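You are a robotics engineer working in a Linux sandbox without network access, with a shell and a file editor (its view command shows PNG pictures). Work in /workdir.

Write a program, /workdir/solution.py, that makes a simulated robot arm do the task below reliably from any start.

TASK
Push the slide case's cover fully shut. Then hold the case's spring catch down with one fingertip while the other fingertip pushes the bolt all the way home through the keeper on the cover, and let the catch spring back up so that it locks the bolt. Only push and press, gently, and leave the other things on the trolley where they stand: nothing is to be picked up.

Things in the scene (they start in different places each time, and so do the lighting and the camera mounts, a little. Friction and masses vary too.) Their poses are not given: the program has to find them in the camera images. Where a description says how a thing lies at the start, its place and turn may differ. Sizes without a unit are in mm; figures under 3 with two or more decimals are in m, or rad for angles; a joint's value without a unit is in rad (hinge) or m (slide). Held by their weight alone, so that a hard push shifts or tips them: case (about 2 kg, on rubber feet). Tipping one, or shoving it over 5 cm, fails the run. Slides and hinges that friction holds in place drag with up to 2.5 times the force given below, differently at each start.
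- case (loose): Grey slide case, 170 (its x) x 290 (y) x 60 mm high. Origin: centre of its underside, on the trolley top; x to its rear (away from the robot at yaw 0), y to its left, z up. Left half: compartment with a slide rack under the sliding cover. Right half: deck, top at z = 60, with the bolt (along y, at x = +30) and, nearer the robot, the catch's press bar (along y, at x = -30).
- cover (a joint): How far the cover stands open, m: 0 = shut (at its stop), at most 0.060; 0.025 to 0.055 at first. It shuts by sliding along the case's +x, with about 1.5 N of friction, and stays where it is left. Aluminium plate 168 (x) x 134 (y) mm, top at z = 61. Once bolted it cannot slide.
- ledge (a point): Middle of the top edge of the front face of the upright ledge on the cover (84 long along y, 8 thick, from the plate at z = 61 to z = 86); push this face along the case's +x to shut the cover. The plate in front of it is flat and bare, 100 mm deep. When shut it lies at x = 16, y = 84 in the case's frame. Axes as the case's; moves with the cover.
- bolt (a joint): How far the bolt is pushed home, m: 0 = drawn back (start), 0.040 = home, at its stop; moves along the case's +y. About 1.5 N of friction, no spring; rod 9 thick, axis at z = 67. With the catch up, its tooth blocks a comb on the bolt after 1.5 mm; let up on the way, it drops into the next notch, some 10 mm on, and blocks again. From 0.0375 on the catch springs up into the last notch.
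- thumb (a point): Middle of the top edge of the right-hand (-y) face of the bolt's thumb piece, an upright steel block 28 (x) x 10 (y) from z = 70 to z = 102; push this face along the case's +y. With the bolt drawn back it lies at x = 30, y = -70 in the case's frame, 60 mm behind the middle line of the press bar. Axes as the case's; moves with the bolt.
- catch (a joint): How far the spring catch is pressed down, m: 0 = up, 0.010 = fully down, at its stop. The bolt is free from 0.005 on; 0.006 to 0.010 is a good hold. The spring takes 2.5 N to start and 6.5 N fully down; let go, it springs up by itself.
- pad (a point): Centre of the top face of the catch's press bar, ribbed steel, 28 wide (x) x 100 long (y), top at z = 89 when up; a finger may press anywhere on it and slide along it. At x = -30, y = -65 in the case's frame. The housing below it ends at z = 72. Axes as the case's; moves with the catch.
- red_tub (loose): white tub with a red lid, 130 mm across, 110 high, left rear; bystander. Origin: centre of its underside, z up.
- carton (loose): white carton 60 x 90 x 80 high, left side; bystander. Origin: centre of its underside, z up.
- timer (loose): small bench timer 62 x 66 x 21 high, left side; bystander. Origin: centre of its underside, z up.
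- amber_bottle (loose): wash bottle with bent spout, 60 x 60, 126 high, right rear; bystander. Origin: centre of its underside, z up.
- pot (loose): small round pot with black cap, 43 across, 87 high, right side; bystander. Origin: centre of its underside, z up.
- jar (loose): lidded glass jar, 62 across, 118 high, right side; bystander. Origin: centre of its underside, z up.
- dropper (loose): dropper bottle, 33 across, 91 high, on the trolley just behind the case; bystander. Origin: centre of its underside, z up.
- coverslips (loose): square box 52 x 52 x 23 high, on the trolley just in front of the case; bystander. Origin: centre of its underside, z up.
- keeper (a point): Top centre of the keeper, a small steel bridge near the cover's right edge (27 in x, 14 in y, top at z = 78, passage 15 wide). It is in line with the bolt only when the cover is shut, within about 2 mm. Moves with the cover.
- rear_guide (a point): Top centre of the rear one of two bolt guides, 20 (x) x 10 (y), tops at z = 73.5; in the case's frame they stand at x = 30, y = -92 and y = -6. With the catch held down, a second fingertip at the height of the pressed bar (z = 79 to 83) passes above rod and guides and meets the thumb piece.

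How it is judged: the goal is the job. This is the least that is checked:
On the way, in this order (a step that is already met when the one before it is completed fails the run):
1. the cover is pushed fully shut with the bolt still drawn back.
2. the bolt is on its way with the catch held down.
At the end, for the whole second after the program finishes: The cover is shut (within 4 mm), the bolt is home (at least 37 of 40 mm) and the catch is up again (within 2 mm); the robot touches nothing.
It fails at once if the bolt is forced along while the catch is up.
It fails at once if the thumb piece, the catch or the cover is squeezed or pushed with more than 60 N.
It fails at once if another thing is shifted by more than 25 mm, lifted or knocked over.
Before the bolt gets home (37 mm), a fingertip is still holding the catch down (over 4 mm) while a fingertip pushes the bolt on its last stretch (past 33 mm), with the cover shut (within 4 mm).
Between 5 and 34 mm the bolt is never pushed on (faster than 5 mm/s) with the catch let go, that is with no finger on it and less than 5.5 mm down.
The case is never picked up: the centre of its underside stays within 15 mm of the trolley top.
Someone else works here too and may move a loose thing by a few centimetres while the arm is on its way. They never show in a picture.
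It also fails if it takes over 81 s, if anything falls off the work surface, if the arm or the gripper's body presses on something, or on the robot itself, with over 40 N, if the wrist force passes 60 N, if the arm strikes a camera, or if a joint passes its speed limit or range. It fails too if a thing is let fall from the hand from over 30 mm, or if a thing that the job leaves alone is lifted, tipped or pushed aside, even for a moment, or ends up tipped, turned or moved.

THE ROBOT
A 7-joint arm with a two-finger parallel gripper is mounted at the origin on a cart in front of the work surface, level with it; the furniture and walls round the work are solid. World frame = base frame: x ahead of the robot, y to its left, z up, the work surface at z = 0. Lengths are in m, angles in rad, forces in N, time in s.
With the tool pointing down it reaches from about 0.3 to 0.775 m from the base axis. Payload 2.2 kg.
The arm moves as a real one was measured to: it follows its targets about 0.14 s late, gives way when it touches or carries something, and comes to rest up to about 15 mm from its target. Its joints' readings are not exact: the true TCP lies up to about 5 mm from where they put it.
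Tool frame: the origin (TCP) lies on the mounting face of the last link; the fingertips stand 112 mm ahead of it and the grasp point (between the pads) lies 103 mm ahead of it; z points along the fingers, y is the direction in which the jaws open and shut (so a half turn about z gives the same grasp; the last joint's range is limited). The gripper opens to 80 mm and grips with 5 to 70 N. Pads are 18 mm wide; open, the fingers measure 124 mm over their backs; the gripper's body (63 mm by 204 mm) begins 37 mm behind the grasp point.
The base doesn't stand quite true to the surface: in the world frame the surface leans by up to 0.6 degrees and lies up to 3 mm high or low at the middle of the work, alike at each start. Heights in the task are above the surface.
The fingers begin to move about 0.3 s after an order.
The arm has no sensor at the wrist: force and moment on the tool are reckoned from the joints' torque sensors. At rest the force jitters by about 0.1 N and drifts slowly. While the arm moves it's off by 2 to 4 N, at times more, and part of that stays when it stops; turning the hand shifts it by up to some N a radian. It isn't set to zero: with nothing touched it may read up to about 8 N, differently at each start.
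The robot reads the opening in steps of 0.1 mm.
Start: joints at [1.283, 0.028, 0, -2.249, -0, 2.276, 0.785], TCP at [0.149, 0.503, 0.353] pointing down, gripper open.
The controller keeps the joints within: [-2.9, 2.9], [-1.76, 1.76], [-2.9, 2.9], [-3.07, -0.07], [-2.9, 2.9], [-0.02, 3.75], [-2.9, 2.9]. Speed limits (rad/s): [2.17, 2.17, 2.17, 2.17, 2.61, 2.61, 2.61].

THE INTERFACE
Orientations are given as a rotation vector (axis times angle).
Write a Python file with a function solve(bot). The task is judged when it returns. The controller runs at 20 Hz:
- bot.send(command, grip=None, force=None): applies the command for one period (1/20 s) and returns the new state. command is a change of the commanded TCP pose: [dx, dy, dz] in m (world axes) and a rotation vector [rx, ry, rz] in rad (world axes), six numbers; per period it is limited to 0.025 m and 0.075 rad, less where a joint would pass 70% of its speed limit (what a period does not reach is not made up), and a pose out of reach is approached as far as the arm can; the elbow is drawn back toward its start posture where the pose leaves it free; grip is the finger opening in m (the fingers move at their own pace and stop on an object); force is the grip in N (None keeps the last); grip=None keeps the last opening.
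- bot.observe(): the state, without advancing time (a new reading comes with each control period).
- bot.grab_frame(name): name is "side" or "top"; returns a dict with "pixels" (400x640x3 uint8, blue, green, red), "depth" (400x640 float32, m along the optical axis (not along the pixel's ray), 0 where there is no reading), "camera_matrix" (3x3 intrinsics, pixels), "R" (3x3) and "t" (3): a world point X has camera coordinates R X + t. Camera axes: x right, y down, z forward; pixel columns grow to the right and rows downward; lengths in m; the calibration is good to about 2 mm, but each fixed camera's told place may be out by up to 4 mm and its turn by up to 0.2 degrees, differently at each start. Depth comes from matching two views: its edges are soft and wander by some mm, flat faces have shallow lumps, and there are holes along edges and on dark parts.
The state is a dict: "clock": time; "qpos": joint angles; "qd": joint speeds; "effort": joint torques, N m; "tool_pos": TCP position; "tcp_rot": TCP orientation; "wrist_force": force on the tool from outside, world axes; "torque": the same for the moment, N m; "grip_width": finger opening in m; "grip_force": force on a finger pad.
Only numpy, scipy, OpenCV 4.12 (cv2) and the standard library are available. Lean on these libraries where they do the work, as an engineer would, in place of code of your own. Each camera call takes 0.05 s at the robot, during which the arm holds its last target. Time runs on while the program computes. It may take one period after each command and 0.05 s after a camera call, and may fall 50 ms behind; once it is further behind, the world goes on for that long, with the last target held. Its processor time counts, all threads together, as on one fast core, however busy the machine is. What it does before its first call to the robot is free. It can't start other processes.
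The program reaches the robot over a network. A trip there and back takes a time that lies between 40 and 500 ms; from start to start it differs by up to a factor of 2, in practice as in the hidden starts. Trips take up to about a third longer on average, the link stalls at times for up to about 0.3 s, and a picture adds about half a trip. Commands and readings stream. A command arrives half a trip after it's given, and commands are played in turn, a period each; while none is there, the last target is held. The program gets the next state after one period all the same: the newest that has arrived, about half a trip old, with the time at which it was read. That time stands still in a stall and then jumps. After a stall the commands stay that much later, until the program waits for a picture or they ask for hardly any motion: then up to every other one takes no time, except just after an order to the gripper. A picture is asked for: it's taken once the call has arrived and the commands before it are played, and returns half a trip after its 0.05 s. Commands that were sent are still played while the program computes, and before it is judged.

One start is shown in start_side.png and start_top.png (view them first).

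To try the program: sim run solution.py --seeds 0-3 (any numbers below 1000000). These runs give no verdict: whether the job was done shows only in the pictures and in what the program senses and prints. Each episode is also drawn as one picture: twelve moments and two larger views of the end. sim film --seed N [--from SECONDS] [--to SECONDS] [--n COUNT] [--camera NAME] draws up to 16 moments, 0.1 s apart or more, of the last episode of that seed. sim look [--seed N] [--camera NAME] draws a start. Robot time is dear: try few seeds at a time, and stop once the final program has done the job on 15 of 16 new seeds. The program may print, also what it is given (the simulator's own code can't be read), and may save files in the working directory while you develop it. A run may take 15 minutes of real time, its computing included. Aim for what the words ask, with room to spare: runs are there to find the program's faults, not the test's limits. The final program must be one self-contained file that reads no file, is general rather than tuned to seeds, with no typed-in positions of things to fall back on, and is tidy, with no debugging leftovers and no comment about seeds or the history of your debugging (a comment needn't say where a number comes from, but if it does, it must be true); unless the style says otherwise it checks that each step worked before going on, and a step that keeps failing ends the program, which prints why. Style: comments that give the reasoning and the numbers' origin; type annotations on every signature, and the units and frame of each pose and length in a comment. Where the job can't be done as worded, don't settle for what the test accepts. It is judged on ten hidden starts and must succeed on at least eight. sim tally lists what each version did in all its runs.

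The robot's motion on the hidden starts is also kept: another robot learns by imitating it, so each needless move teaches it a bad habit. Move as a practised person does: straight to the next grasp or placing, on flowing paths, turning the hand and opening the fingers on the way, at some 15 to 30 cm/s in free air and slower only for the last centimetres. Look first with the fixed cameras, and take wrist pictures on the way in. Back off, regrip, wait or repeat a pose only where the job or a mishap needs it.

View /workdir/start_side.png

View /workdir/start_top.png

```bash
cd /workdir; ls -la; sim --help; sim run --help; sim look --help; sim film --help; nproc; python3 -c "import cv2,scipy,sys;print(cv2.__version__,scipy.__version__,sys.version)"; python3 -c "import matplotlib"
```

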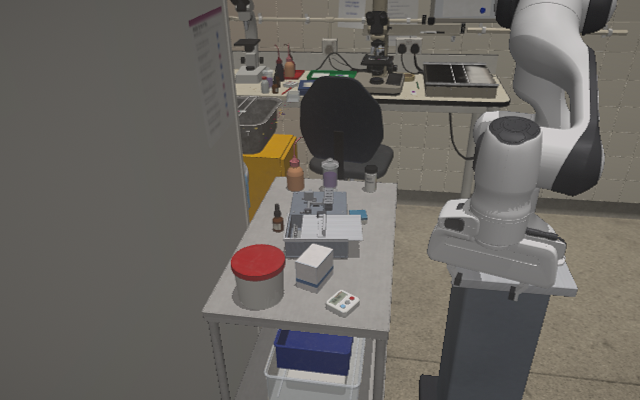

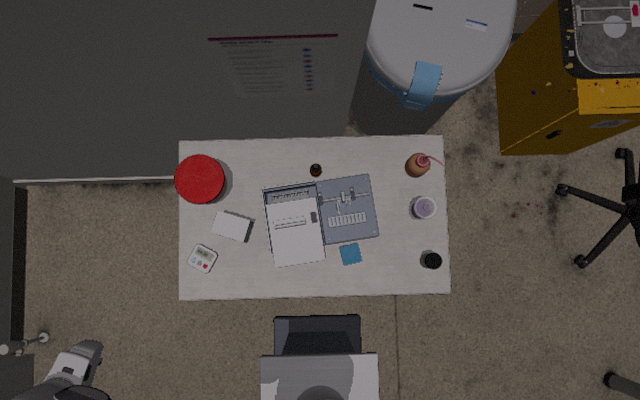

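```text
total 716
drwxr-xr-x  3 agent agent   4096 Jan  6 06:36 .
drwxr-xr-x 23 root  root    4096 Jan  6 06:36 ..
drwxr-xr-x  2 agent agent   4096 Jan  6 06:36 pics
-rw-r--r--  1 agent agent 287835 Jan  1  1970 start_side.png
-rw-r--r--  1 agent agent 428466 Jan  1  1970 start_top.png
usage: sim [-h] {run,look,film,tally} ...

positional arguments:
  {run,look,film,tally}

options:
  -h, --help            show this help message and exit
usage: sim run [-h] [--seeds SEEDS] [--film] program

positional arguments:
  program

options:
  -h, --help     show this help message and exit
  --seeds SEEDS
  --film
usage: sim look [-h] [--seed SEED] [--camera CAMERA]

options:
  -h, --help       show this help message and exit
  --seed SEED
  --camera CAMERA
usage: sim film [-h] [--seed SEED] [--from START] [--to STOP] [--n N]
                [--camera CAMERA]

options:
  -h, --help       show this help message and exit
  --seed SEED
  --from START
  --to STOP
  --n N
  --camera CAMERA
4
4.12.0 1.16.1 3.13.15 (main, Aug  5 2026, 12:25:43) [GCC 15.3.0]
Traceback (most recent call last):
  File "<string>", line 1, in <module>
    import matplotlib
ModuleNotFoundError: No module named 'matplotlib'
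```

```bash
cd /workdir; mkdir -p data; cat > grab.py <<'E'
import numpy as np, pickle, time, os
def solve(bot):
    s=bot.observe(); print(s)
    fr=[]
    for n in ["top","side","top","top"]:
        f=bot.grab_frame(n); fr.append(f); print(n,bot.observe()["clock"])
    print(fr[0]["camera_matrix"],fr[0]["R"],fr[0]["t"], fr[0].keys())
    k=len(os.listdir("data"))
    pickle.dump((s,fr),open(f"data/g{time.time_ns()}.pkl","wb"))
E
sim run grab.py --seeds 0-3; ls -la data pics
```

```text
seed 0: ran (2.19 s)
  peaks (forces smoothed over 0.04 s; joint_speed as a share of its limit): {'wrist_N': 0.02, 'joint_speed': 0.0}
  printed:
    {'clock': 0.0, 'qpos': array([ 1.28289250e+00,  2.75175456e-02,  1.11835224e-04, -2.24956855e+00,
           -1.34995959e-07,  2.27612707e+00,  7.85414371e-01]), 'qd': array([-0.00261119, -0.00035933, -0.0019591 ,  0.00061191,  0.00131595,
            0.00371029,  0.00042366]), 'effort': array([  0.70762699, -29.97497983,   0.75273217,  21.2442829 ,
             0.6497949 ,   2.11514293,  -0.14346059]), 'tool_pos': array([0.1489406 , 0.50316086, 0.35306807]), 'tcp_rot': array([ 2.51659521e+00,  1.87956402e+00, -1.20952443e-03]), 'wrist_force': array([ 1.41098992,  1.1428269 , -1.81414117]), 'torque': array([ 0.14412285, -0.31488559, -0.08673314]), 'grip_force': 0.0, 'grip_width': 0.08054599999999999}
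    top 0.1667
    side 0.3833
    top 0.6083
    top 0.8333
    [[513.07284885   0.         315.21367681]
     [  0.         513.07284885 205.17751911]
     [  0.           0.           1.        ]] [[ 0.00409171 -0.99998302  0.00414916]
     [-0.99651478 -0.00442314 -0.08329902]
     [ 0.08331596 -0.00379386 -0.99651596]] [0.01404558 0.54198837 1.35437064] dict_keys(['pixels', 'depth', 'camera_matrix', 'R', 't'])
seed 1: ran (2.47 s)
  peaks (forces smoothed over 0.04 s; joint_speed as a share of its limit): {'wrist_N': 0.02, 'joint_speed': 0.0}
  printed:
    {'clock': 0.0, 'qpos': array([ 1.28290174e+00,  2.75260107e-02,  9.89536389e-05, -2.24957775e+00,
            2.47429593e-06,  2.27615150e+00,  7.85396114e-01]), 'qd': array([-0.00222801,  0.0006138 ,  0.00304017,  0.00287875,  0.00164487,
            0.00172131,  0.00117437]), 'effort': array([  0.36608038, -29.51845277,   0.40990622,  22.09895808,
             0.448285  ,   2.72432943,  -0.143125  ]), 'tool_pos': array([0.14894239, 0.50316042, 0.35306179]), 'tcp_rot': array([ 2.51658737e+00,  1.87958350e+00, -1.20254851e-03]), 'wrist_force': array([-0.26331603, -2.20823403, -0.49798566]), 'torque': array([-0.08825369,  0.02482768, -0.08274877]), 'grip_force': 0.0, 'grip_width': 0.08054599999999999}
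    top 0.2167
    side 0.5083
    top 0.8
    top 1.0917
    [[513.07284885   0.         315.21367681]
     [  0.         513.07284885 205.17751911]
     [  0.           0.           1.        ]] [[-0.01938863 -0.99977086  0.00907226]
     [-0.99809439  0.01882287 -0.05876465]
     [ 0.05858042 -0.01019434 -0.99823064]] [0.00582546 0.51024341 1.3643608 ] dict_keys(['pixels', 'depth', 'camera_matrix', 'R', 't'])
seed 2: ran (2.29 s)
  peaks (forces smoothed over 0.04 s; joint_speed as a share of its limit): {'wrist_N': 0.02, 'joint_speed': 0.0}
  printed:
    {'clock': 0.0, 'qpos': array([ 1.28291417e+00,  2.75263268e-02,  1.04894396e-04, -2.24956942e+00,
           -7.57515705e-06,  2.27615891e+00,  7.85402270e-01]), 'qd': array([ 0.00164258,  0.00165928,  0.00178133, -0.0012984 ,  0.0013214 ,
            0.00038429,  0.00036438]), 'effort': array([ 9.30288294e-03, -3.01799950e+01,  2.87476090e-02,  2.19030332e+01,
            3.80928219e-01,  2.48983811e+00, -7.36328655e-02]), 'tool_pos': array([0.14893431, 0.50316619, 0.35306589]), 'tcp_rot': array([ 2.51657236e+00,  1.87960901e+00, -1.17609276e-03]), 'wrist_force': array([-0.11952435,  0.07833168, -1.85457466]), 'torque': array([0.05293225, 0.12890454, 0.00040182]), 'grip_force': 0.0, 'grip_width': 0.08054599999999999}
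    top 0.1833
    side 0.4333
    top 0.6833
    top 0.925
    [[513.07284885   0.         315.21367681]
     [  0.         513.07284885 205.17751911]
     [  0.           0.           1.        ]] [[-2.90616634e-02 -9.99574827e-01 -2.36341270e-03]
     [-9.96407760e-01  2.91575725e-02 -7.95073093e-02]
     [ 7.95424163e-02  4.43080907e-05 -9.96831481e-01]] [0.01900238 0.52508978 1.3810665 ] dict_keys(['pixels', 'depth', 'camera_matrix', 'R', 't'])
seed 3: ran (2.16 s)
  peaks (forces smoothed over 0.04 s; joint_speed as a share of its limit): {'wrist_N': 0.02, 'joint_speed': 0.0}
  printed:
    {'clock': 0.0, 'qpos': array([ 1.28290521e+00,  2.75246649e-02,  9.56687022e-05, -2.24957047e+00,
            1.49060935e-05,  2.27614664e+00,  7.85405183e-01]), 'qd': array([ 2.74805544e-04,  2.17643411e-03, -3.06094848e-04, -6.88302444e-04,
            5.18980635e-05, -1.86202534e-03,  2.26714613e-05]), 'effort': array([  0.44877183, -28.3070603 ,   0.46508653,  20.04379947,
             0.53158904,   1.99483493,  -0.07271243]), 'tool_pos': array([0.14894245, 0.50316206, 0.35306522]), 'tcp_rot': array([ 2.51661111e+00,  1.87956802e+00, -1.20662128e-03]), 'wrist_force': array([0.87955145, 0.73767468, 1.52988888]), 'torque': array([ 0.10113457, -0.0889714 , -0.02009222]), 'grip_force': 0.0, 'grip_width': 0.08054599999999999}
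    top 0.1667
    side 0.3833
    top 0.6
    top 0.8083
    [[513.07284885   0.         315.21367681]
     [  0.         513.07284885 205.17751911]
     [  0.           0.           1.        ]] [[-0.01257121 -0.99991864 -0.00216306]
     [-0.99771488  0.01268707 -0.06636307]
     [ 0.06638511  0.00132385 -0.9977932 ]] [0.01151738 0.52220713 1.38223812] dict_keys(['pixels', 'depth', 'camera_matrix', 'R', 't'])
4 run
data:
total 28024
drwxr-xr-x 2 agent agent    4096 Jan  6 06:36 .
drwxr-xr-x 4 agent agent    4096 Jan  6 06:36 ..
-rw-r--r-- 1 agent agent 7170309 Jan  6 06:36 g1799217414173973254.pkl
-rw-r--r-- 1 agent agent 7170309 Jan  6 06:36 g1799217415117121761.pkl
-rw-r--r-- 1 agent agent 7170309 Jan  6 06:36 g1799217415205209473.pkl
-rw-r--r-- 1 agent agent 7170309 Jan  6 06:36 g1799217415250755865.pkl

pics:
total 8
drwxr-xr-x 2 agent agent 4096 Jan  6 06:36 .
drwxr-xr-x 4 agent agent 4096 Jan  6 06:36 ..
```

```bash
cd /workdir; cat > viz.py <<'E'
import numpy as np,cv2,pickle,glob
def cloud(f):
    d=f["depth"];K=f["camera_matrix"];v,u=np.indices(d.shape)
    P=np.stack([(u-K[0,2])/K[0,0]*d,(v-K[1,2])/K[1,1]*d,d],-1)
    return (P-f["t"])@f["R"]
rows=[]
for p in sorted(glob.glob("data/g*.pkl")):
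    s,fr=pickle.load(open(p,"rb"));f=fr[0];W=cloud(f)
    print(-f["R"].T@f["t"],-fr[1]["R"].T@fr[1]["t"],fr[1]["camera_matrix"][0,0], np.std((fr[0]["depth"]-fr[2]["depth"])[200:220,240:250]))
    z=np.clip((W[...,2]+.01)/.12,0,1);c=cv2.applyColorMap((z*255).astype(np.uint8),cv2.COLORMAP_TURBO);c[f["depth"]==0]=0
    sl=np.s_[150:290,235:405]
    rows.append(cv2.resize(np.hstack([f["pixels"][sl],c[sl]]),None,fx=5,fy=5,interpolation=cv2.INTER_CUBIC))
cv2.imwrite("a.png",np.vstack(rows[:2]));cv2.imwrite("b.png",np.vstack(rows[2:]))
f=fr[1];W=cloud(f)
z=np.clip((W[...,2]+.01)/.12,0,1);c=cv2.applyColorMap((z*255).astype(np.uint8),cv2.COLORMAP_TURBO);c[f["depth"]==0]=0
sl=np.s_[150:290,235:405]
cv2.imwrite("c.png",cv2.resize(np.hstack([f["pixels"][sl],c[sl]]),None,fx=5,fy=5,interpolation=cv2.INTER_CUBIC))
E
python3 viz.py
```

View /workdir/a.png

View /workdir/b.png

View /workdir/c.png

```text
[0.42720127 0.02158093 1.39474078] [0.30301013 1.1819837  0.74896077] 484.4149752554283 0.3146771
[0.42939858 0.00306129 1.41386797] [0.30262896 1.17758152 0.76301285] 484.4149752554283 0.14200824
[0.42945922 0.01012863 1.39187818] [0.3204715  1.18723693 0.77196035] 484.4149752554283 0.004192912
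[0.4139024  0.00362277 1.41848395] [0.32501216 1.1809399  0.76672124] 484.4149752554283 0.1425208
```

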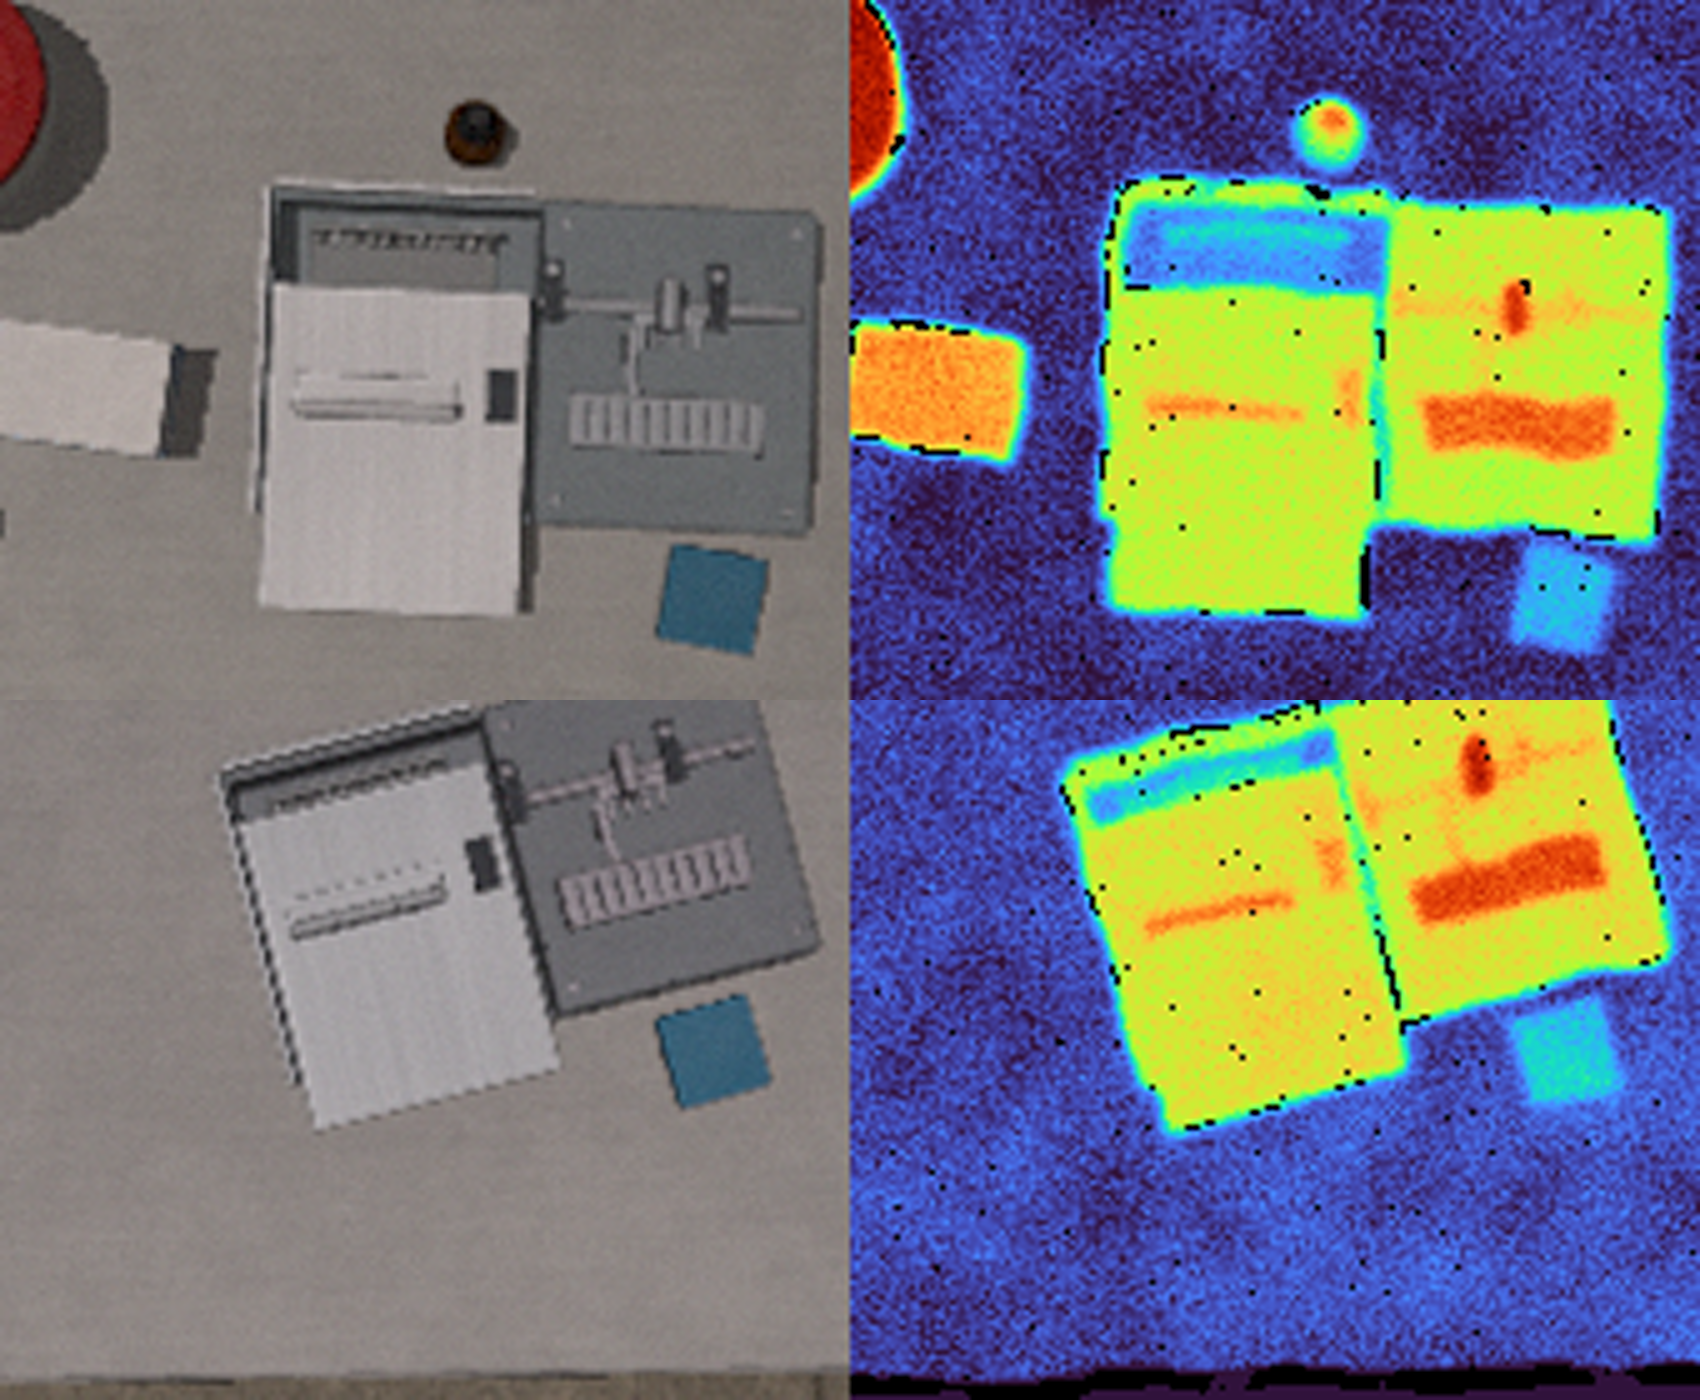

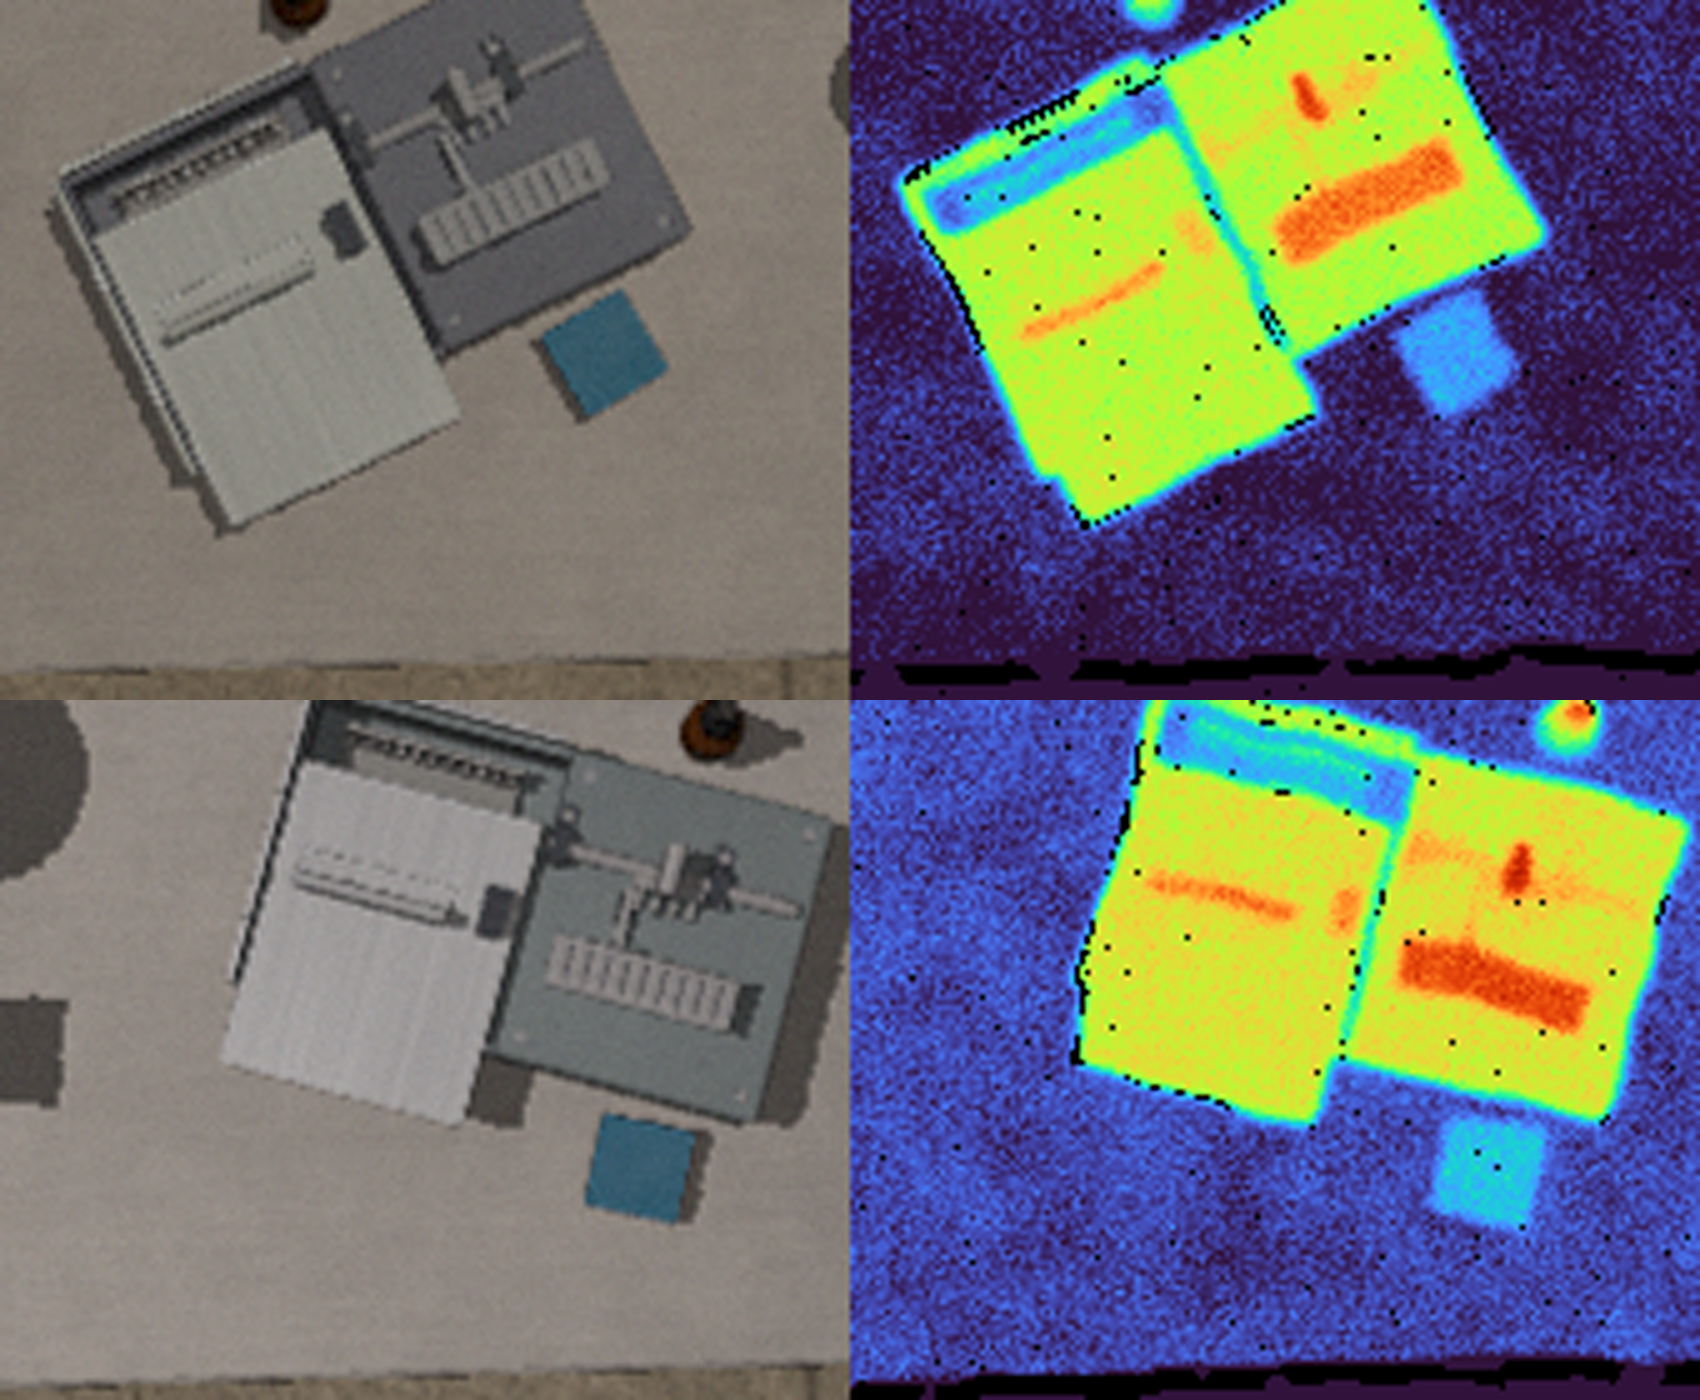

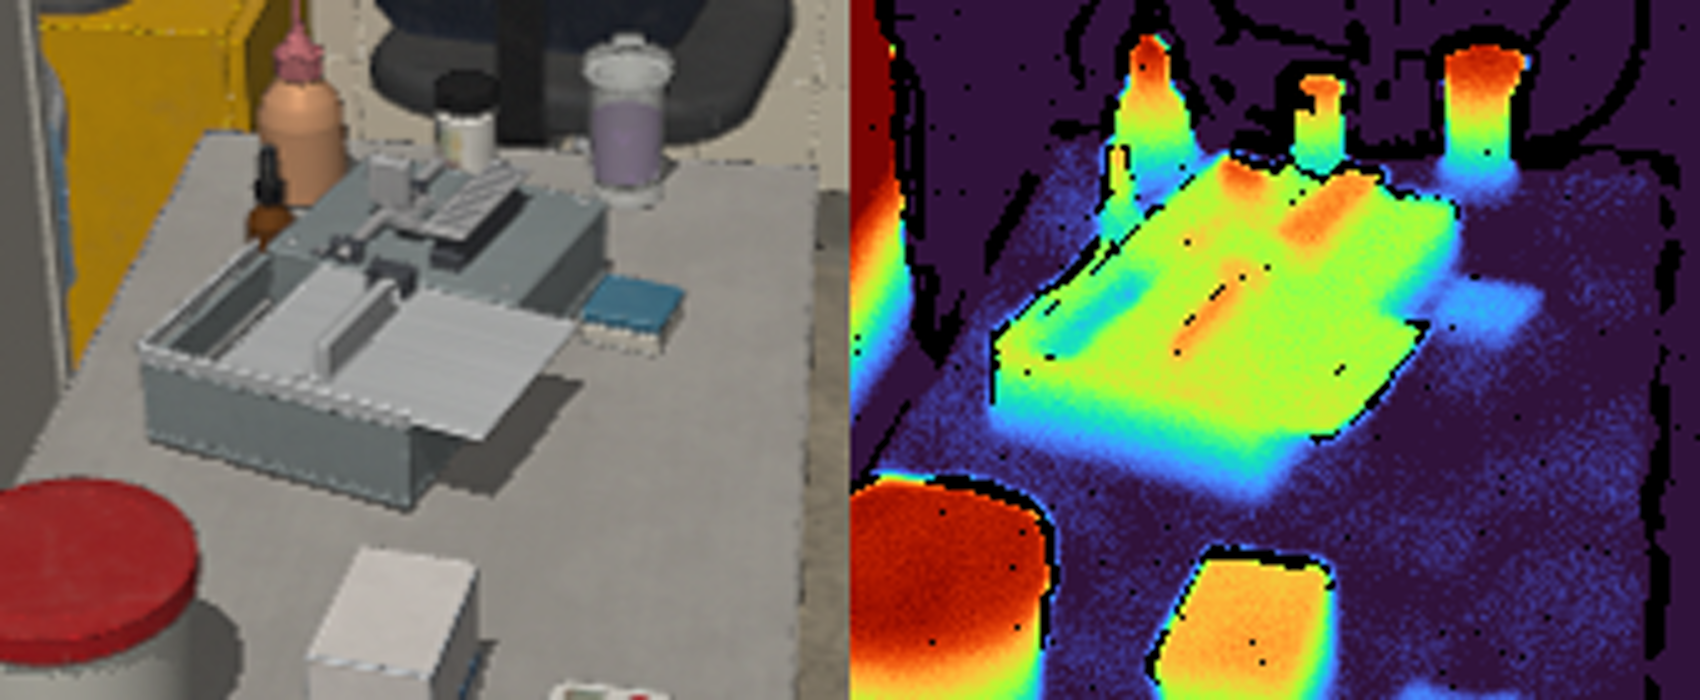

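```bash
cd /workdir; cat > percep.py <<'E'
from __future__ import annotations

from dataclasses import dataclass, replace
from typing import Any

import cv2
import numpy as np
from scipy.optimize import least_squares
from scipy.spatial.transform import Rotation

Array = np.ndarray
MM = 1e-3

# ------------------------------------------------------------------ seeing the case

# The case as boxes: (x0, x1, y0, y1, z0, z1), mm, case frame, cover shut and bolt drawn back.
# Sizes are the task's; those it leaves out (walls, rack, rod's ends) are read off the pictures.
FIXED_BOXES = MM * np.array([
    (-85, 85, -145, 0, 0, 60),        # deck
    (-85, 85, 0, 145, 0, 15),         # compartment floor
    (-85, 85, 139, 145, 0, 62),       # left wall
    (79, 87, 0, 145, 0, 62),          # rear wall
    (-85, -79, 0, 145, 0, 57),        # front wall
    (-65, 65, 22, 122, 0, 28),        # slide rack
    (-44, -16, -115, -15, 83, 89),    # press bar
    (-40, -20, -111, -19, 60, 72),    # its housing
    (20, 40, -97, -87, 60, 73.5),     # bolt guides
    (20, 40, -11, -1, 60, 73.5)])
COVER_BOXES = MM * np.array([
    (-84, 84, 6, 140, 58, 61),        # plate
    (16, 24, 42, 126, 61, 86),        # ledge
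    (16.5, 43.5, 13, 27, 61, 78)])    # keeper
BOLT_BOXES = MM * np.array([
    (16, 44, -70, -60, 70, 102),      # thumb piece
    (25.5, 34.5, -138, 0, 62.5, 71.5)])   # rod
ABOVE_CASE = 0.115    # m above the surface; whatever is higher than this is not the case
GRID = 0.005          # m, cell of the height map for the coarse search


@dataclass(frozen=True)
class Case:
    """Origin x, y (m, world), turn about z (rad), cover opening (m) and bolt travel (m)."""
    x: float
    y: float
    yaw: float
    cover: float
    bolt: float

    def axes(self) -> Array:
        """The case's axes as columns, in the world frame."""
        return Rotation.from_euler("z", self.yaw).as_matrix()

    def boxes(self) -> Array:
        """All boxes (m, case frame) with the cover and the bolt where they now are."""
        return np.vstack([FIXED_BOXES,
                          COVER_BOXES - self.cover * np.array([1, 1, 0, 0, 0, 0]),
                          BOLT_BOXES + self.bolt * np.array([0, 0, 1, 1, 0, 0])])


class View:
    """One depth picture, as rays and points (m) in the world frame levelled to the trolley top."""

    def __init__(self, frame: dict[str, Any], plane: Array | None = None) -> None:
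        self.depth = frame["depth"]
        matrix, rot = frame["camera_matrix"], frame["R"]
        rows, cols = np.indices(self.depth.shape, dtype=np.float32)
        to_world = (rot.T @ np.linalg.inv(matrix)).astype(np.float32)
        self.rays = cv2.transform(cv2.merge([cols, rows, np.ones_like(rows)]), to_world)
        self.eye = (-rot.T @ frame["t"]).astype(np.float32)
        self.plane = self._fit_surface() if plane is None else plane
        # The lean is under a degree, so a shear levels the picture as well as a turn would.
        shear = np.array([[1, 0, 0], [0, 1, 0], [-self.plane[0], -self.plane[1], 1]], np.float32)
        self.rays = cv2.transform(self.rays, shear)
        self.eye = shear @ self.eye - np.float32([0, 0, self.plane[2]])
        self.to_pixel = np.linalg.inv(shear @ to_world)
        self.points = self.eye + self.rays * self.depth[..., None]
        height = self.points[..., 2]
        # Soft depth edges smear the arm over its neighbours, so its mask is widened.
        tall = cv2.dilate(((height > ABOVE_CASE) & (self.depth > 0)).astype(np.uint8),
                          np.ones((7, 7), np.uint8))
        self.usable = (self.depth > 0) & (height > -0.02) & (tall == 0)

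    def _fit_surface(self) -> Array:
        """(a, b, c) of the trolley top z = a x + b y + c (m, world) as this camera sees it."""
        pts = (self.eye + self.rays[::2, ::2] * self.depth[::2, ::2, None]).reshape(-1, 3)
        reach = np.hypot(pts[:, 0], pts[:, 1])
        pts = pts[(np.abs(pts[:, 2]) < 0.02) & (pts[:, 0] > 0.3) & (reach < 0.775)]
        design = np.column_stack([pts[:, :2], np.ones(len(pts))])
        return least_squares(lambda p: design @ p - pts[:, 2], np.zeros(3), lambda p: design,
                             loss="cauchy", f_scale=0.004).x

    def window(self, corners: Array, margin: int) -> tuple[slice, slice]:
        """The rows and columns that hold the given points (m, world), with a margin in pixels."""
        pix = (corners - self.eye) @ self.to_pixel.T
        pix = pix[:, :2] / pix[:, 2:]
        size = self.depth.shape[::-1]
        low = np.clip(pix.min(0) - margin, 0, size).astype(int)
        high = np.clip(pix.max(0) + margin + 1, 0, size).astype(int)
        return slice(low[1], high[1]), slice(low[0], high[0])


def height_template(case: Case, half: int) -> Array:
    """Heights (m) of the case seen from above on a world-aligned grid centred on its origin."""
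    ticks = GRID * np.arange(-half, half + 1)
    x, y = np.tensordot(case.axes()[:2, :2].T, np.meshgrid(ticks, ticks, indexing="ij"), 1)
    heights = np.zeros(x.shape, np.float32)
    for x0, x1, y0, y1, _, top in case.boxes():
        heights[(x > x0) & (x < x1) & (y > y0) & (y < y1) & (heights < top)] = top
    return heights


def search_case(view: View, yaws: Array, cover: float, bolt: float) -> Case:
    """Coarse pose: the best match of the case's height template anywhere within the arm's reach."""
    corner, shape, half = np.array([0.1, -0.6]), (170, 240), 40     # m, world; cells; cells
    pts = view.points[view.usable]
    cells = np.rint((pts[:, :2] - corner) / GRID).astype(int)
    inside = ((cells >= 0) & (cells < shape)).all(1)
    heights = np.full(shape, -1, np.float32)
    np.maximum.at(heights, tuple(cells[inside].T), pts[inside, 2])
    # Squared error of the template less that of a bare surface, summed over the seen cells only.
    seen = (heights > -1).astype(np.float32)
    heights = np.clip(heights, 0, 0.09)
    best = (np.inf, 0.0, (0, 0))
    for yaw in yaws:
        template = height_template(Case(0, 0, yaw, cover, bolt), half)
        cost = (cv2.matchTemplate(seen, template ** 2, cv2.TM_CCORR)
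                - 2 * cv2.matchTemplate(heights, template, cv2.TM_CCORR))
        low, _, place, _ = cv2.minMaxLoc(cost)
        best = min(best, (low, yaw, place))
    x, y = corner + GRID * (np.array(best[2][::-1]) + half)
    return Case(x, y, best[1], cover, bolt)


def render(view: View, window: tuple[slice, slice], case: Case) -> Array:
    """The depth picture (m) that the case on a bare surface would give, with soft edges."""
    axes = case.axes().astype(np.float32)
    eye = (view.eye - np.float32([case.x, case.y, 0])) @ axes
    inverse = [1 / (part + np.float32(1e-9))
               for part in cv2.split(cv2.transform(view.rays[window], axes.T))]
    depth = -eye[2] * inverse[2]
    for box in case.boxes().astype(np.float32).reshape(-1, 3, 2) - eye[:, None]:
        hits = [(low * inv, high * inv) for (low, high), inv in zip(box, inverse)]
        enter = np.maximum(np.maximum(np.minimum(*hits[0]), np.minimum(*hits[1])), hits[2][1])
        leave = np.minimum(np.minimum(np.maximum(*hits[0]), np.maximum(*hits[1])), hits[2][0])
        np.minimum(depth, enter, out=depth, where=enter < leave)
    return cv2.GaussianBlur(depth, (0, 0), BLUR)
BLUR=1.2

def fit_case(view: View, guess: Case, free: tuple[str, ...]) -> tuple[Case, float]:
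    """Refine the named fields against the depth picture; also gives the share of pixels that agree."""
    outline = np.array([(x, y, z) for x in (-0.145, 0.09) for y in (-0.15, 0.15) for z in (0, 0.1)])
    window = view.window(outline @ guess.axes().T + (guess.x, guess.y, 0), 3)
    usable = view.usable[window]
    measured = view.depth[window][usable]
    # One unit of each unknown moves an edge by about half a pixel, so that differences see it.
    units = np.array([0.012 if name == "yaw" else 0.0015 for name in free])

    def moved(steps: Array) -> Case:
        return replace(guess, **{name: getattr(guess, name) + float(step)
                                 for name, step in zip(free, steps * units)})

    def errors(steps: Array) -> Array:
        return (render(view, window, moved(steps))[usable] - measured).astype(float)

    def slopes(steps: Array) -> Array:
        return np.column_stack([(errors(steps + step) - errors(steps - step)) / 2
                                for step in np.eye(len(free))])

    fit = least_squares(errors, np.zeros(len(free)), slopes, loss="soft_l1", f_scale=0.008,
                        x_scale=4.0, max_nfev=8, ftol=1e-3)
    case = moved(fit.x)
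    on_case = (view.eye[2] + view.rays[window][usable, 2] * (measured + fit.fun)) > 0.04
    return case, float(np.mean(np.abs(fit.fun[on_case]) < 0.012))
E
cat > tp.py <<'E'
import percep,glob,pickle,time
from percep import *
cv2.setNumThreads(1)
rows=[]
for p in sorted(glob.glob("data/g*.pkl")):
    s,fr=pickle.load(open(p,"rb"));row=[]
    for i,f in enumerate(fr):
        t0=time.time();v=View(f);t1=time.time()
        g=search_case(v,np.radians(np.arange(-48,49,4)),.04,0);t2=time.time()
        c,q=fit_case(v,g,("x","y","yaw","cover","bolt"));t3=time.time()
        print(i,"%.1f %.1f %.2f c %.1f b %.1f q %.2f"%(c.x*1e3,c.y*1e3,np.degrees(c.yaw),c.cover*1e3,c.bolt*1e3,q),"coarse %.0f %.0f %.0f"%(g.x*1e3,g.y*1e3,np.degrees(g.yaw)),np.round(v.plane[:2],4),round(v.plane@[c.x,c.y,1]*1e3,1),np.round([t1-t0,t2-t1,t3-t2],3))
        if i<2:
            w=v.window(np.array([[c.x,c.y,.05]]),80);r=render(v,w,c)-v.depth[w]
            im=cv2.applyColorMap(np.clip(128+r*128/.025,0,255).astype(np.uint8),cv2.COLORMAP_JET);im[~v.usable[w]]=0
            row.append(cv2.resize(im,(480,480),interpolation=cv2.INTER_NEAREST))
    rows.append(np.vstack(row))
cv2.imwrite("a.png",np.hstack(rows))
E
OMP_NUM_THREADS=1 python3 tp.py
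```

View /workdir/a.png

```text
0 496.8 -53.4 -2.84 c 52.0 b 2.2 q 0.98 coarse 495 -55 -4 [ 0.0026 -0.0009] -4.6 [0.024 0.033 0.108]
1 491.7 -52.6 -2.84 c 50.2 b 3.5 q 0.89 coarse 490 -50 -4 [ 0.0002 -0.0024] -9.2 [0.018 0.044 0.09 ]
2 496.3 -53.8 -2.79 c 51.7 b 2.3 q 0.97 coarse 495 -55 -4 [ 0.0023 -0.0022] -4.5 [0.014 0.047 0.138]
3 497.2 -54.2 -3.21 c 53.3 b 2.2 q 0.98 coarse 495 -55 -4 [ 0.0026 -0.0021] -4.6 [0.018 0.059 0.133]
0 580.8 -56.3 13.31 c 29.2 b -0.1 q 0.99 coarse 585 -55 12 [ 0.0022 -0.0058] 0.4 [0.018 0.062 0.092]
1 578.9 -53.0 13.31 c 28.5 b 3.2 q 0.90 coarse 580 -45 12 [ 0.0049 -0.0041] 3.6 [0.016 0.058 0.08 ]
2 580.0 -56.1 13.58 c 28.7 b 2.2 q 0.98 coarse 585 -55 12 [ 0.002  -0.0047] 0.4 [0.011 0.042 0.11 ]
3 580.1 -56.8 13.73 c 27.8 b 0.0 q 0.99 coarse 585 -55 12 [ 0.0024 -0.0046] 0.4 [0.014 0.041 0.086]
0 544.2 11.6 24.68 c 34.4 b 1.7 q 0.98 coarse 545 10 24 [0.0012 0.0012] -7.2 [0.015 0.036 0.084]
1 545.2 9.1 25.25 c 33.1 b 0.2 q 0.89 coarse 545 15 24 [ 0.0041 -0.0064] 1.0 [0.016 0.055 0.088]
2 544.3 11.1 24.40 c 34.6 b 0.8 q 0.98 coarse 545 10 24 [0.0018 0.0001] -7.1 [0.015 0.036 0.117]
3 544.1 10.5 24.48 c 33.0 b 1.3 q 0.99 coarse 545 10 24 [ 0.0015 -0.0001] -7.2 [0.014 0.044 0.085]
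0 562.7 -67.4 -16.85 c 44.0 b 1.9 q 0.99 coarse 560 -65 -16 [0.0047 0.0006] -0.3 [0.015 0.035 0.078]
1 565.6 -63.4 -17.43 c 45.8 b -2.6 q 0.92 coarse 565 -60 -16 [0.0064 0.0008] -8.0 [0.011 0.034 0.072]
2 563.1 -67.3 -17.15 c 45.1 b -0.8 q 0.97 coarse 560 -65 -16 [ 0.0041 -0.0002] -0.3 [0.012 0.046 0.114]
3 562.4 -67.0 -17.38 c 43.6 b -1.3 q 0.98 coarse 560 -65 -16 [0.0048 0.0006] -0.2 [0.014 0.035 0.083]
```

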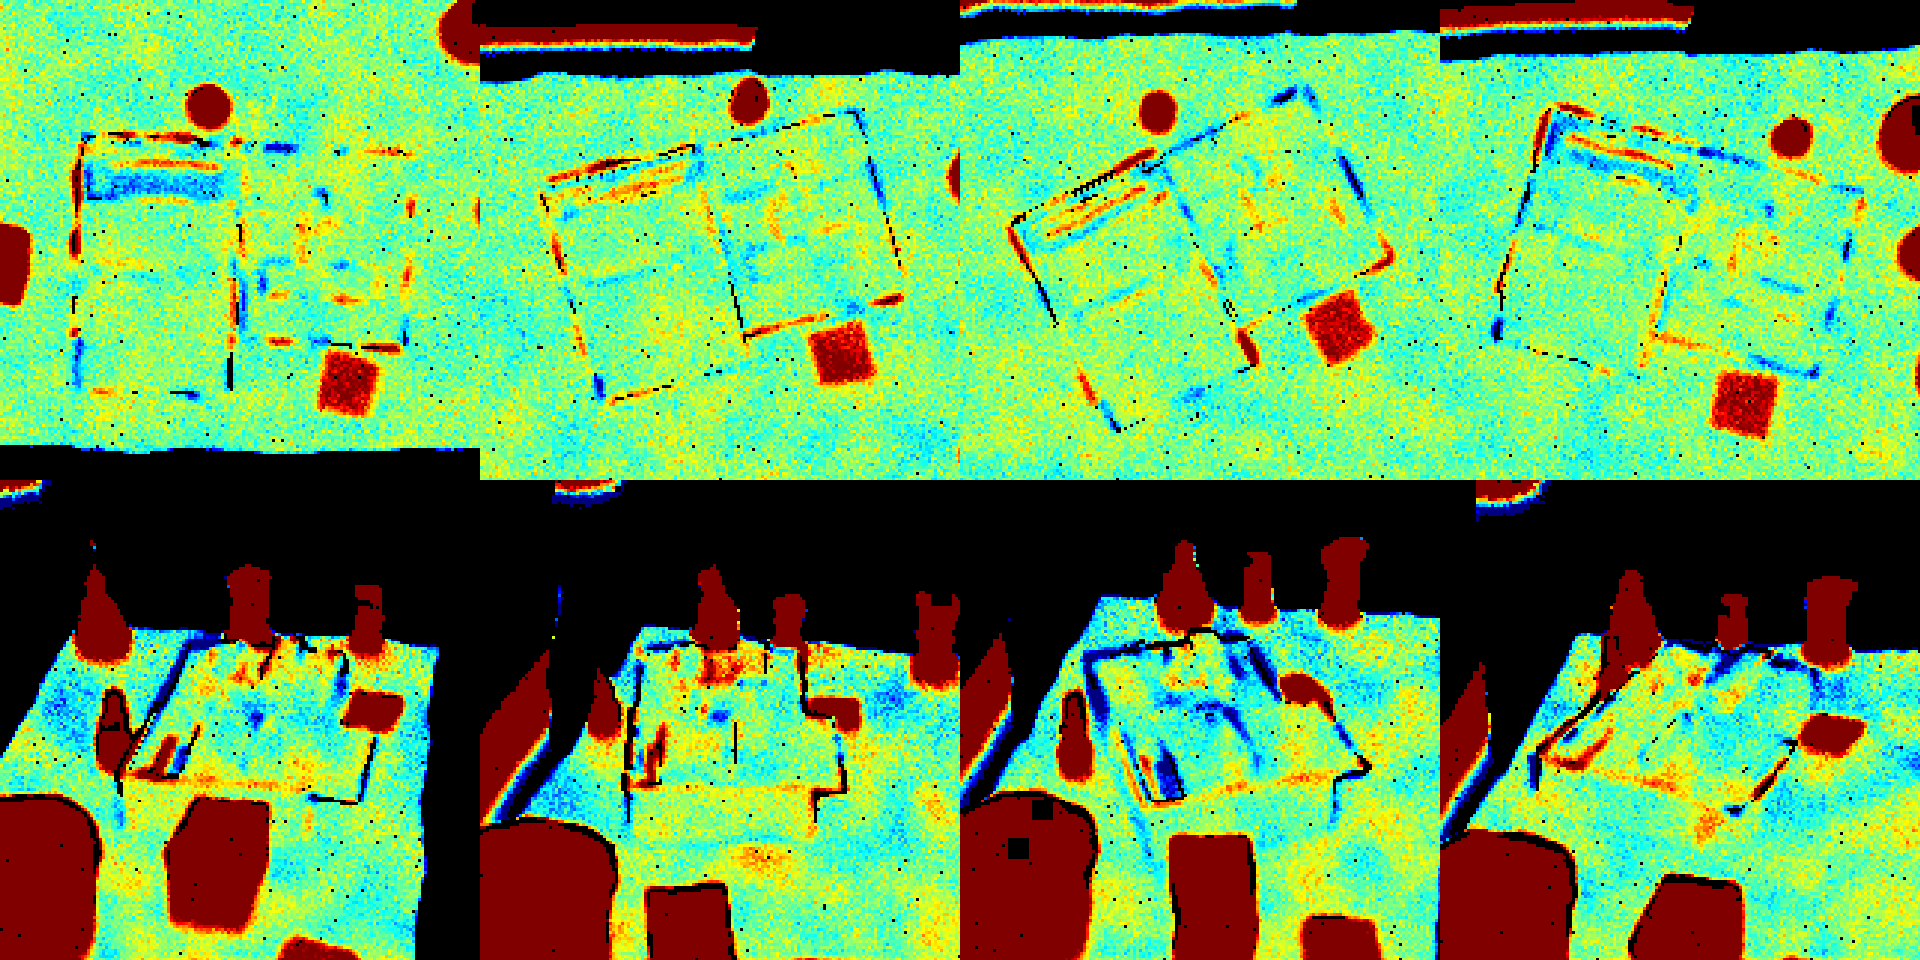

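```bash
cd /workdir; sed -i 's/(-85, 85, 139, 145, 0, 62)/(-85, 85, 139, 147, 0, 64)/; s/(79, 87, 0, 145, 0, 62)/(79, 89, 0, 145, 0, 64)/; s/(-85, 85, 0, 145, 0, 15)/(-85, 85, 0, 145, 0, 10)/' percep.py
cat percep.py > exp1.py; cat >> exp1.py <<'E'
import pickle
def solve(bot):
    log=[];frames=[]
    s=bot.observe()
    top=View(bot.grab_frame("top"));side=View(bot.grab_frame("side"))
    ALL=("x","y","yaw","cover","bolt")
    c=fit_case(top,search_case(top,np.radians(np.arange(-48,49,4)),.04,0),ALL)[0];print(c)
    print(fit_case(side,c,ALL))
    st=dict(p=s["tool_pos"].copy(),r=Rotation.from_rotvec(s["tcp_rot"]),s=s)
    def W(x,y,z): return c.axes()@np.array([x,y,z+112])*MM+(c.x,c.y,0)
    def go(p,T,tag,r=None,grip=None,lin=False):
        p0,r0=st["p"].copy(),st["r"];r=r0 if r is None else r;n=int(T*20)
        for i in range(1,n+1):
            u=i/n
            if not lin:u=u**3*(10-15*u+6*u*u)
            q=p0+(p-p0)*u;rr=Rotation.from_rotvec((r*r0.inv()).as_rotvec()*u)*r0
            st["s"]=bot.send(np.r_[q-st["p"],(rr*st["r"].inv()).as_rotvec()],grip=grip);st["p"],st["r"]=q,rr
            log.append((tag,q,rr.as_rotvec(),st["s"]))
    def look():
        f=bot.grab_frame("side");frames.append((f,bot.grab_frame("top")));v=View(f,side.plane)
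        r=fit_case(v,search_case(v,c.yaw+np.radians(np.arange(-12,13,4)),c.cover,0),ALL);print(r);return r[0]
    R=Rotation.from_euler("z",c.yaw+np.pi/2)*Rotation.from_euler("x",np.pi)
    x0=16-c.cover*1e3-35-25
    go(W(x0,84,130),3,"fly",R,.05);go(st["p"],1,"hold")
    c2=look()
    if np.hypot(c2.x-c.x,c2.y-c.y)>.01: c=c2;print("MOVED")
    x0=16-c.cover*1e3-35-25
    e=st["p"]-st["s"]["tool_pos"];print(e)
    go(W(x0,84,76)+e,1,"down");go(st["p"],.5,"hold")
    go(W(16-35+8,84,76)+e,4,"push",lin=True);go(st["p"],1,"hold")
    go(W(-30,84,140)+e,1,"up");go(W(0,-95,125)+e,1.5,"over");go(st["p"],.7,"hold")
    look()
    e=st["p"]-st["s"]["tool_pos"];print(e)
    go(W(0,-95,100)+e,.6,"down");go(W(0,-95,69)+e,3,"press",lin=True);go(st["p"],1,"hold");look()
    go(W(0,-25,69)+e,4,"slide",lin=True);go(st["p"],1,"hold")
    go(W(0,-45,150)+e,1.5,"up");go(st["p"],.5,"hold");look()
    pickle.dump((c,log,frames),open("data/e1_%d.pkl"%(c.x*1e3),"wb"))
E
sim run exp1.py --seeds 0; ls pics data
```

```text
seed 0: ran (29.15 s, 0.27 s of it while the program computed)
  peaks (forces smoothed over 0.04 s; joint_speed as a share of its limit): {'wrist_N': 11.03, 'joint_speed': 0.34}
  printed:
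    Case(x=np.float64(0.49636446166157366), y=np.float64(-0.0535314514106904), yaw=np.float64(-0.04435817952269728), cover=0.05115348390182333, bolt=0.002410606223898915)
    (Case(x=np.float64(0.4912910886571275), y=np.float64(-0.05270609014680172), yaw=np.float64(-0.044973795322278166), cover=0.049683338284066764, bolt=0.003425500180484025), 0.8923303834808259)
    (Case(x=np.float64(0.4903554091473641), y=np.float64(-0.05267860981925292), yaw=np.float64(-0.046310265767558104), cover=0.0496527388415798, bolt=0.005084659574242302), 0.8878836833602585)
    [ 0.00489657 -0.00084571 -0.00199851]
    (Case(x=np.float64(0.4960767781507877), y=np.float64(-0.04975731233828641), yaw=np.float64(-0.07494576893435886), cover=0.0005950508660485659, bolt=0.001695388686508827), 0.8922844175491679)
    [ 0.00374211 -0.0028332   0.00100238]
    (Case(x=np.float64(0.4966249783380345), y=np.float64(-0.04942362746057348), yaw=np.float64(-0.07926003800151554), cover=0.0011675243917845593, bolt=-0.014472572824678445), 0.8810957254665864)
    (Case(x=np.float64(0.4953149635203102), y=np.float64(-0.04934467765570502), yaw=np.float64(-0.0654192944991574), cover=-0.0026246246546212243, bolt=0.02822849921315425), 0.8970048899755502)
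seed 0 drawn, picture: /workdir/pics/film_5_0.png
1 run
data:
e1_496.pkl
g1799217414173973254.pkl
g1799217415117121761.pkl
g1799217415205209473.pkl
g1799217415250755865.pkl

pics:
film_5_0.png
```

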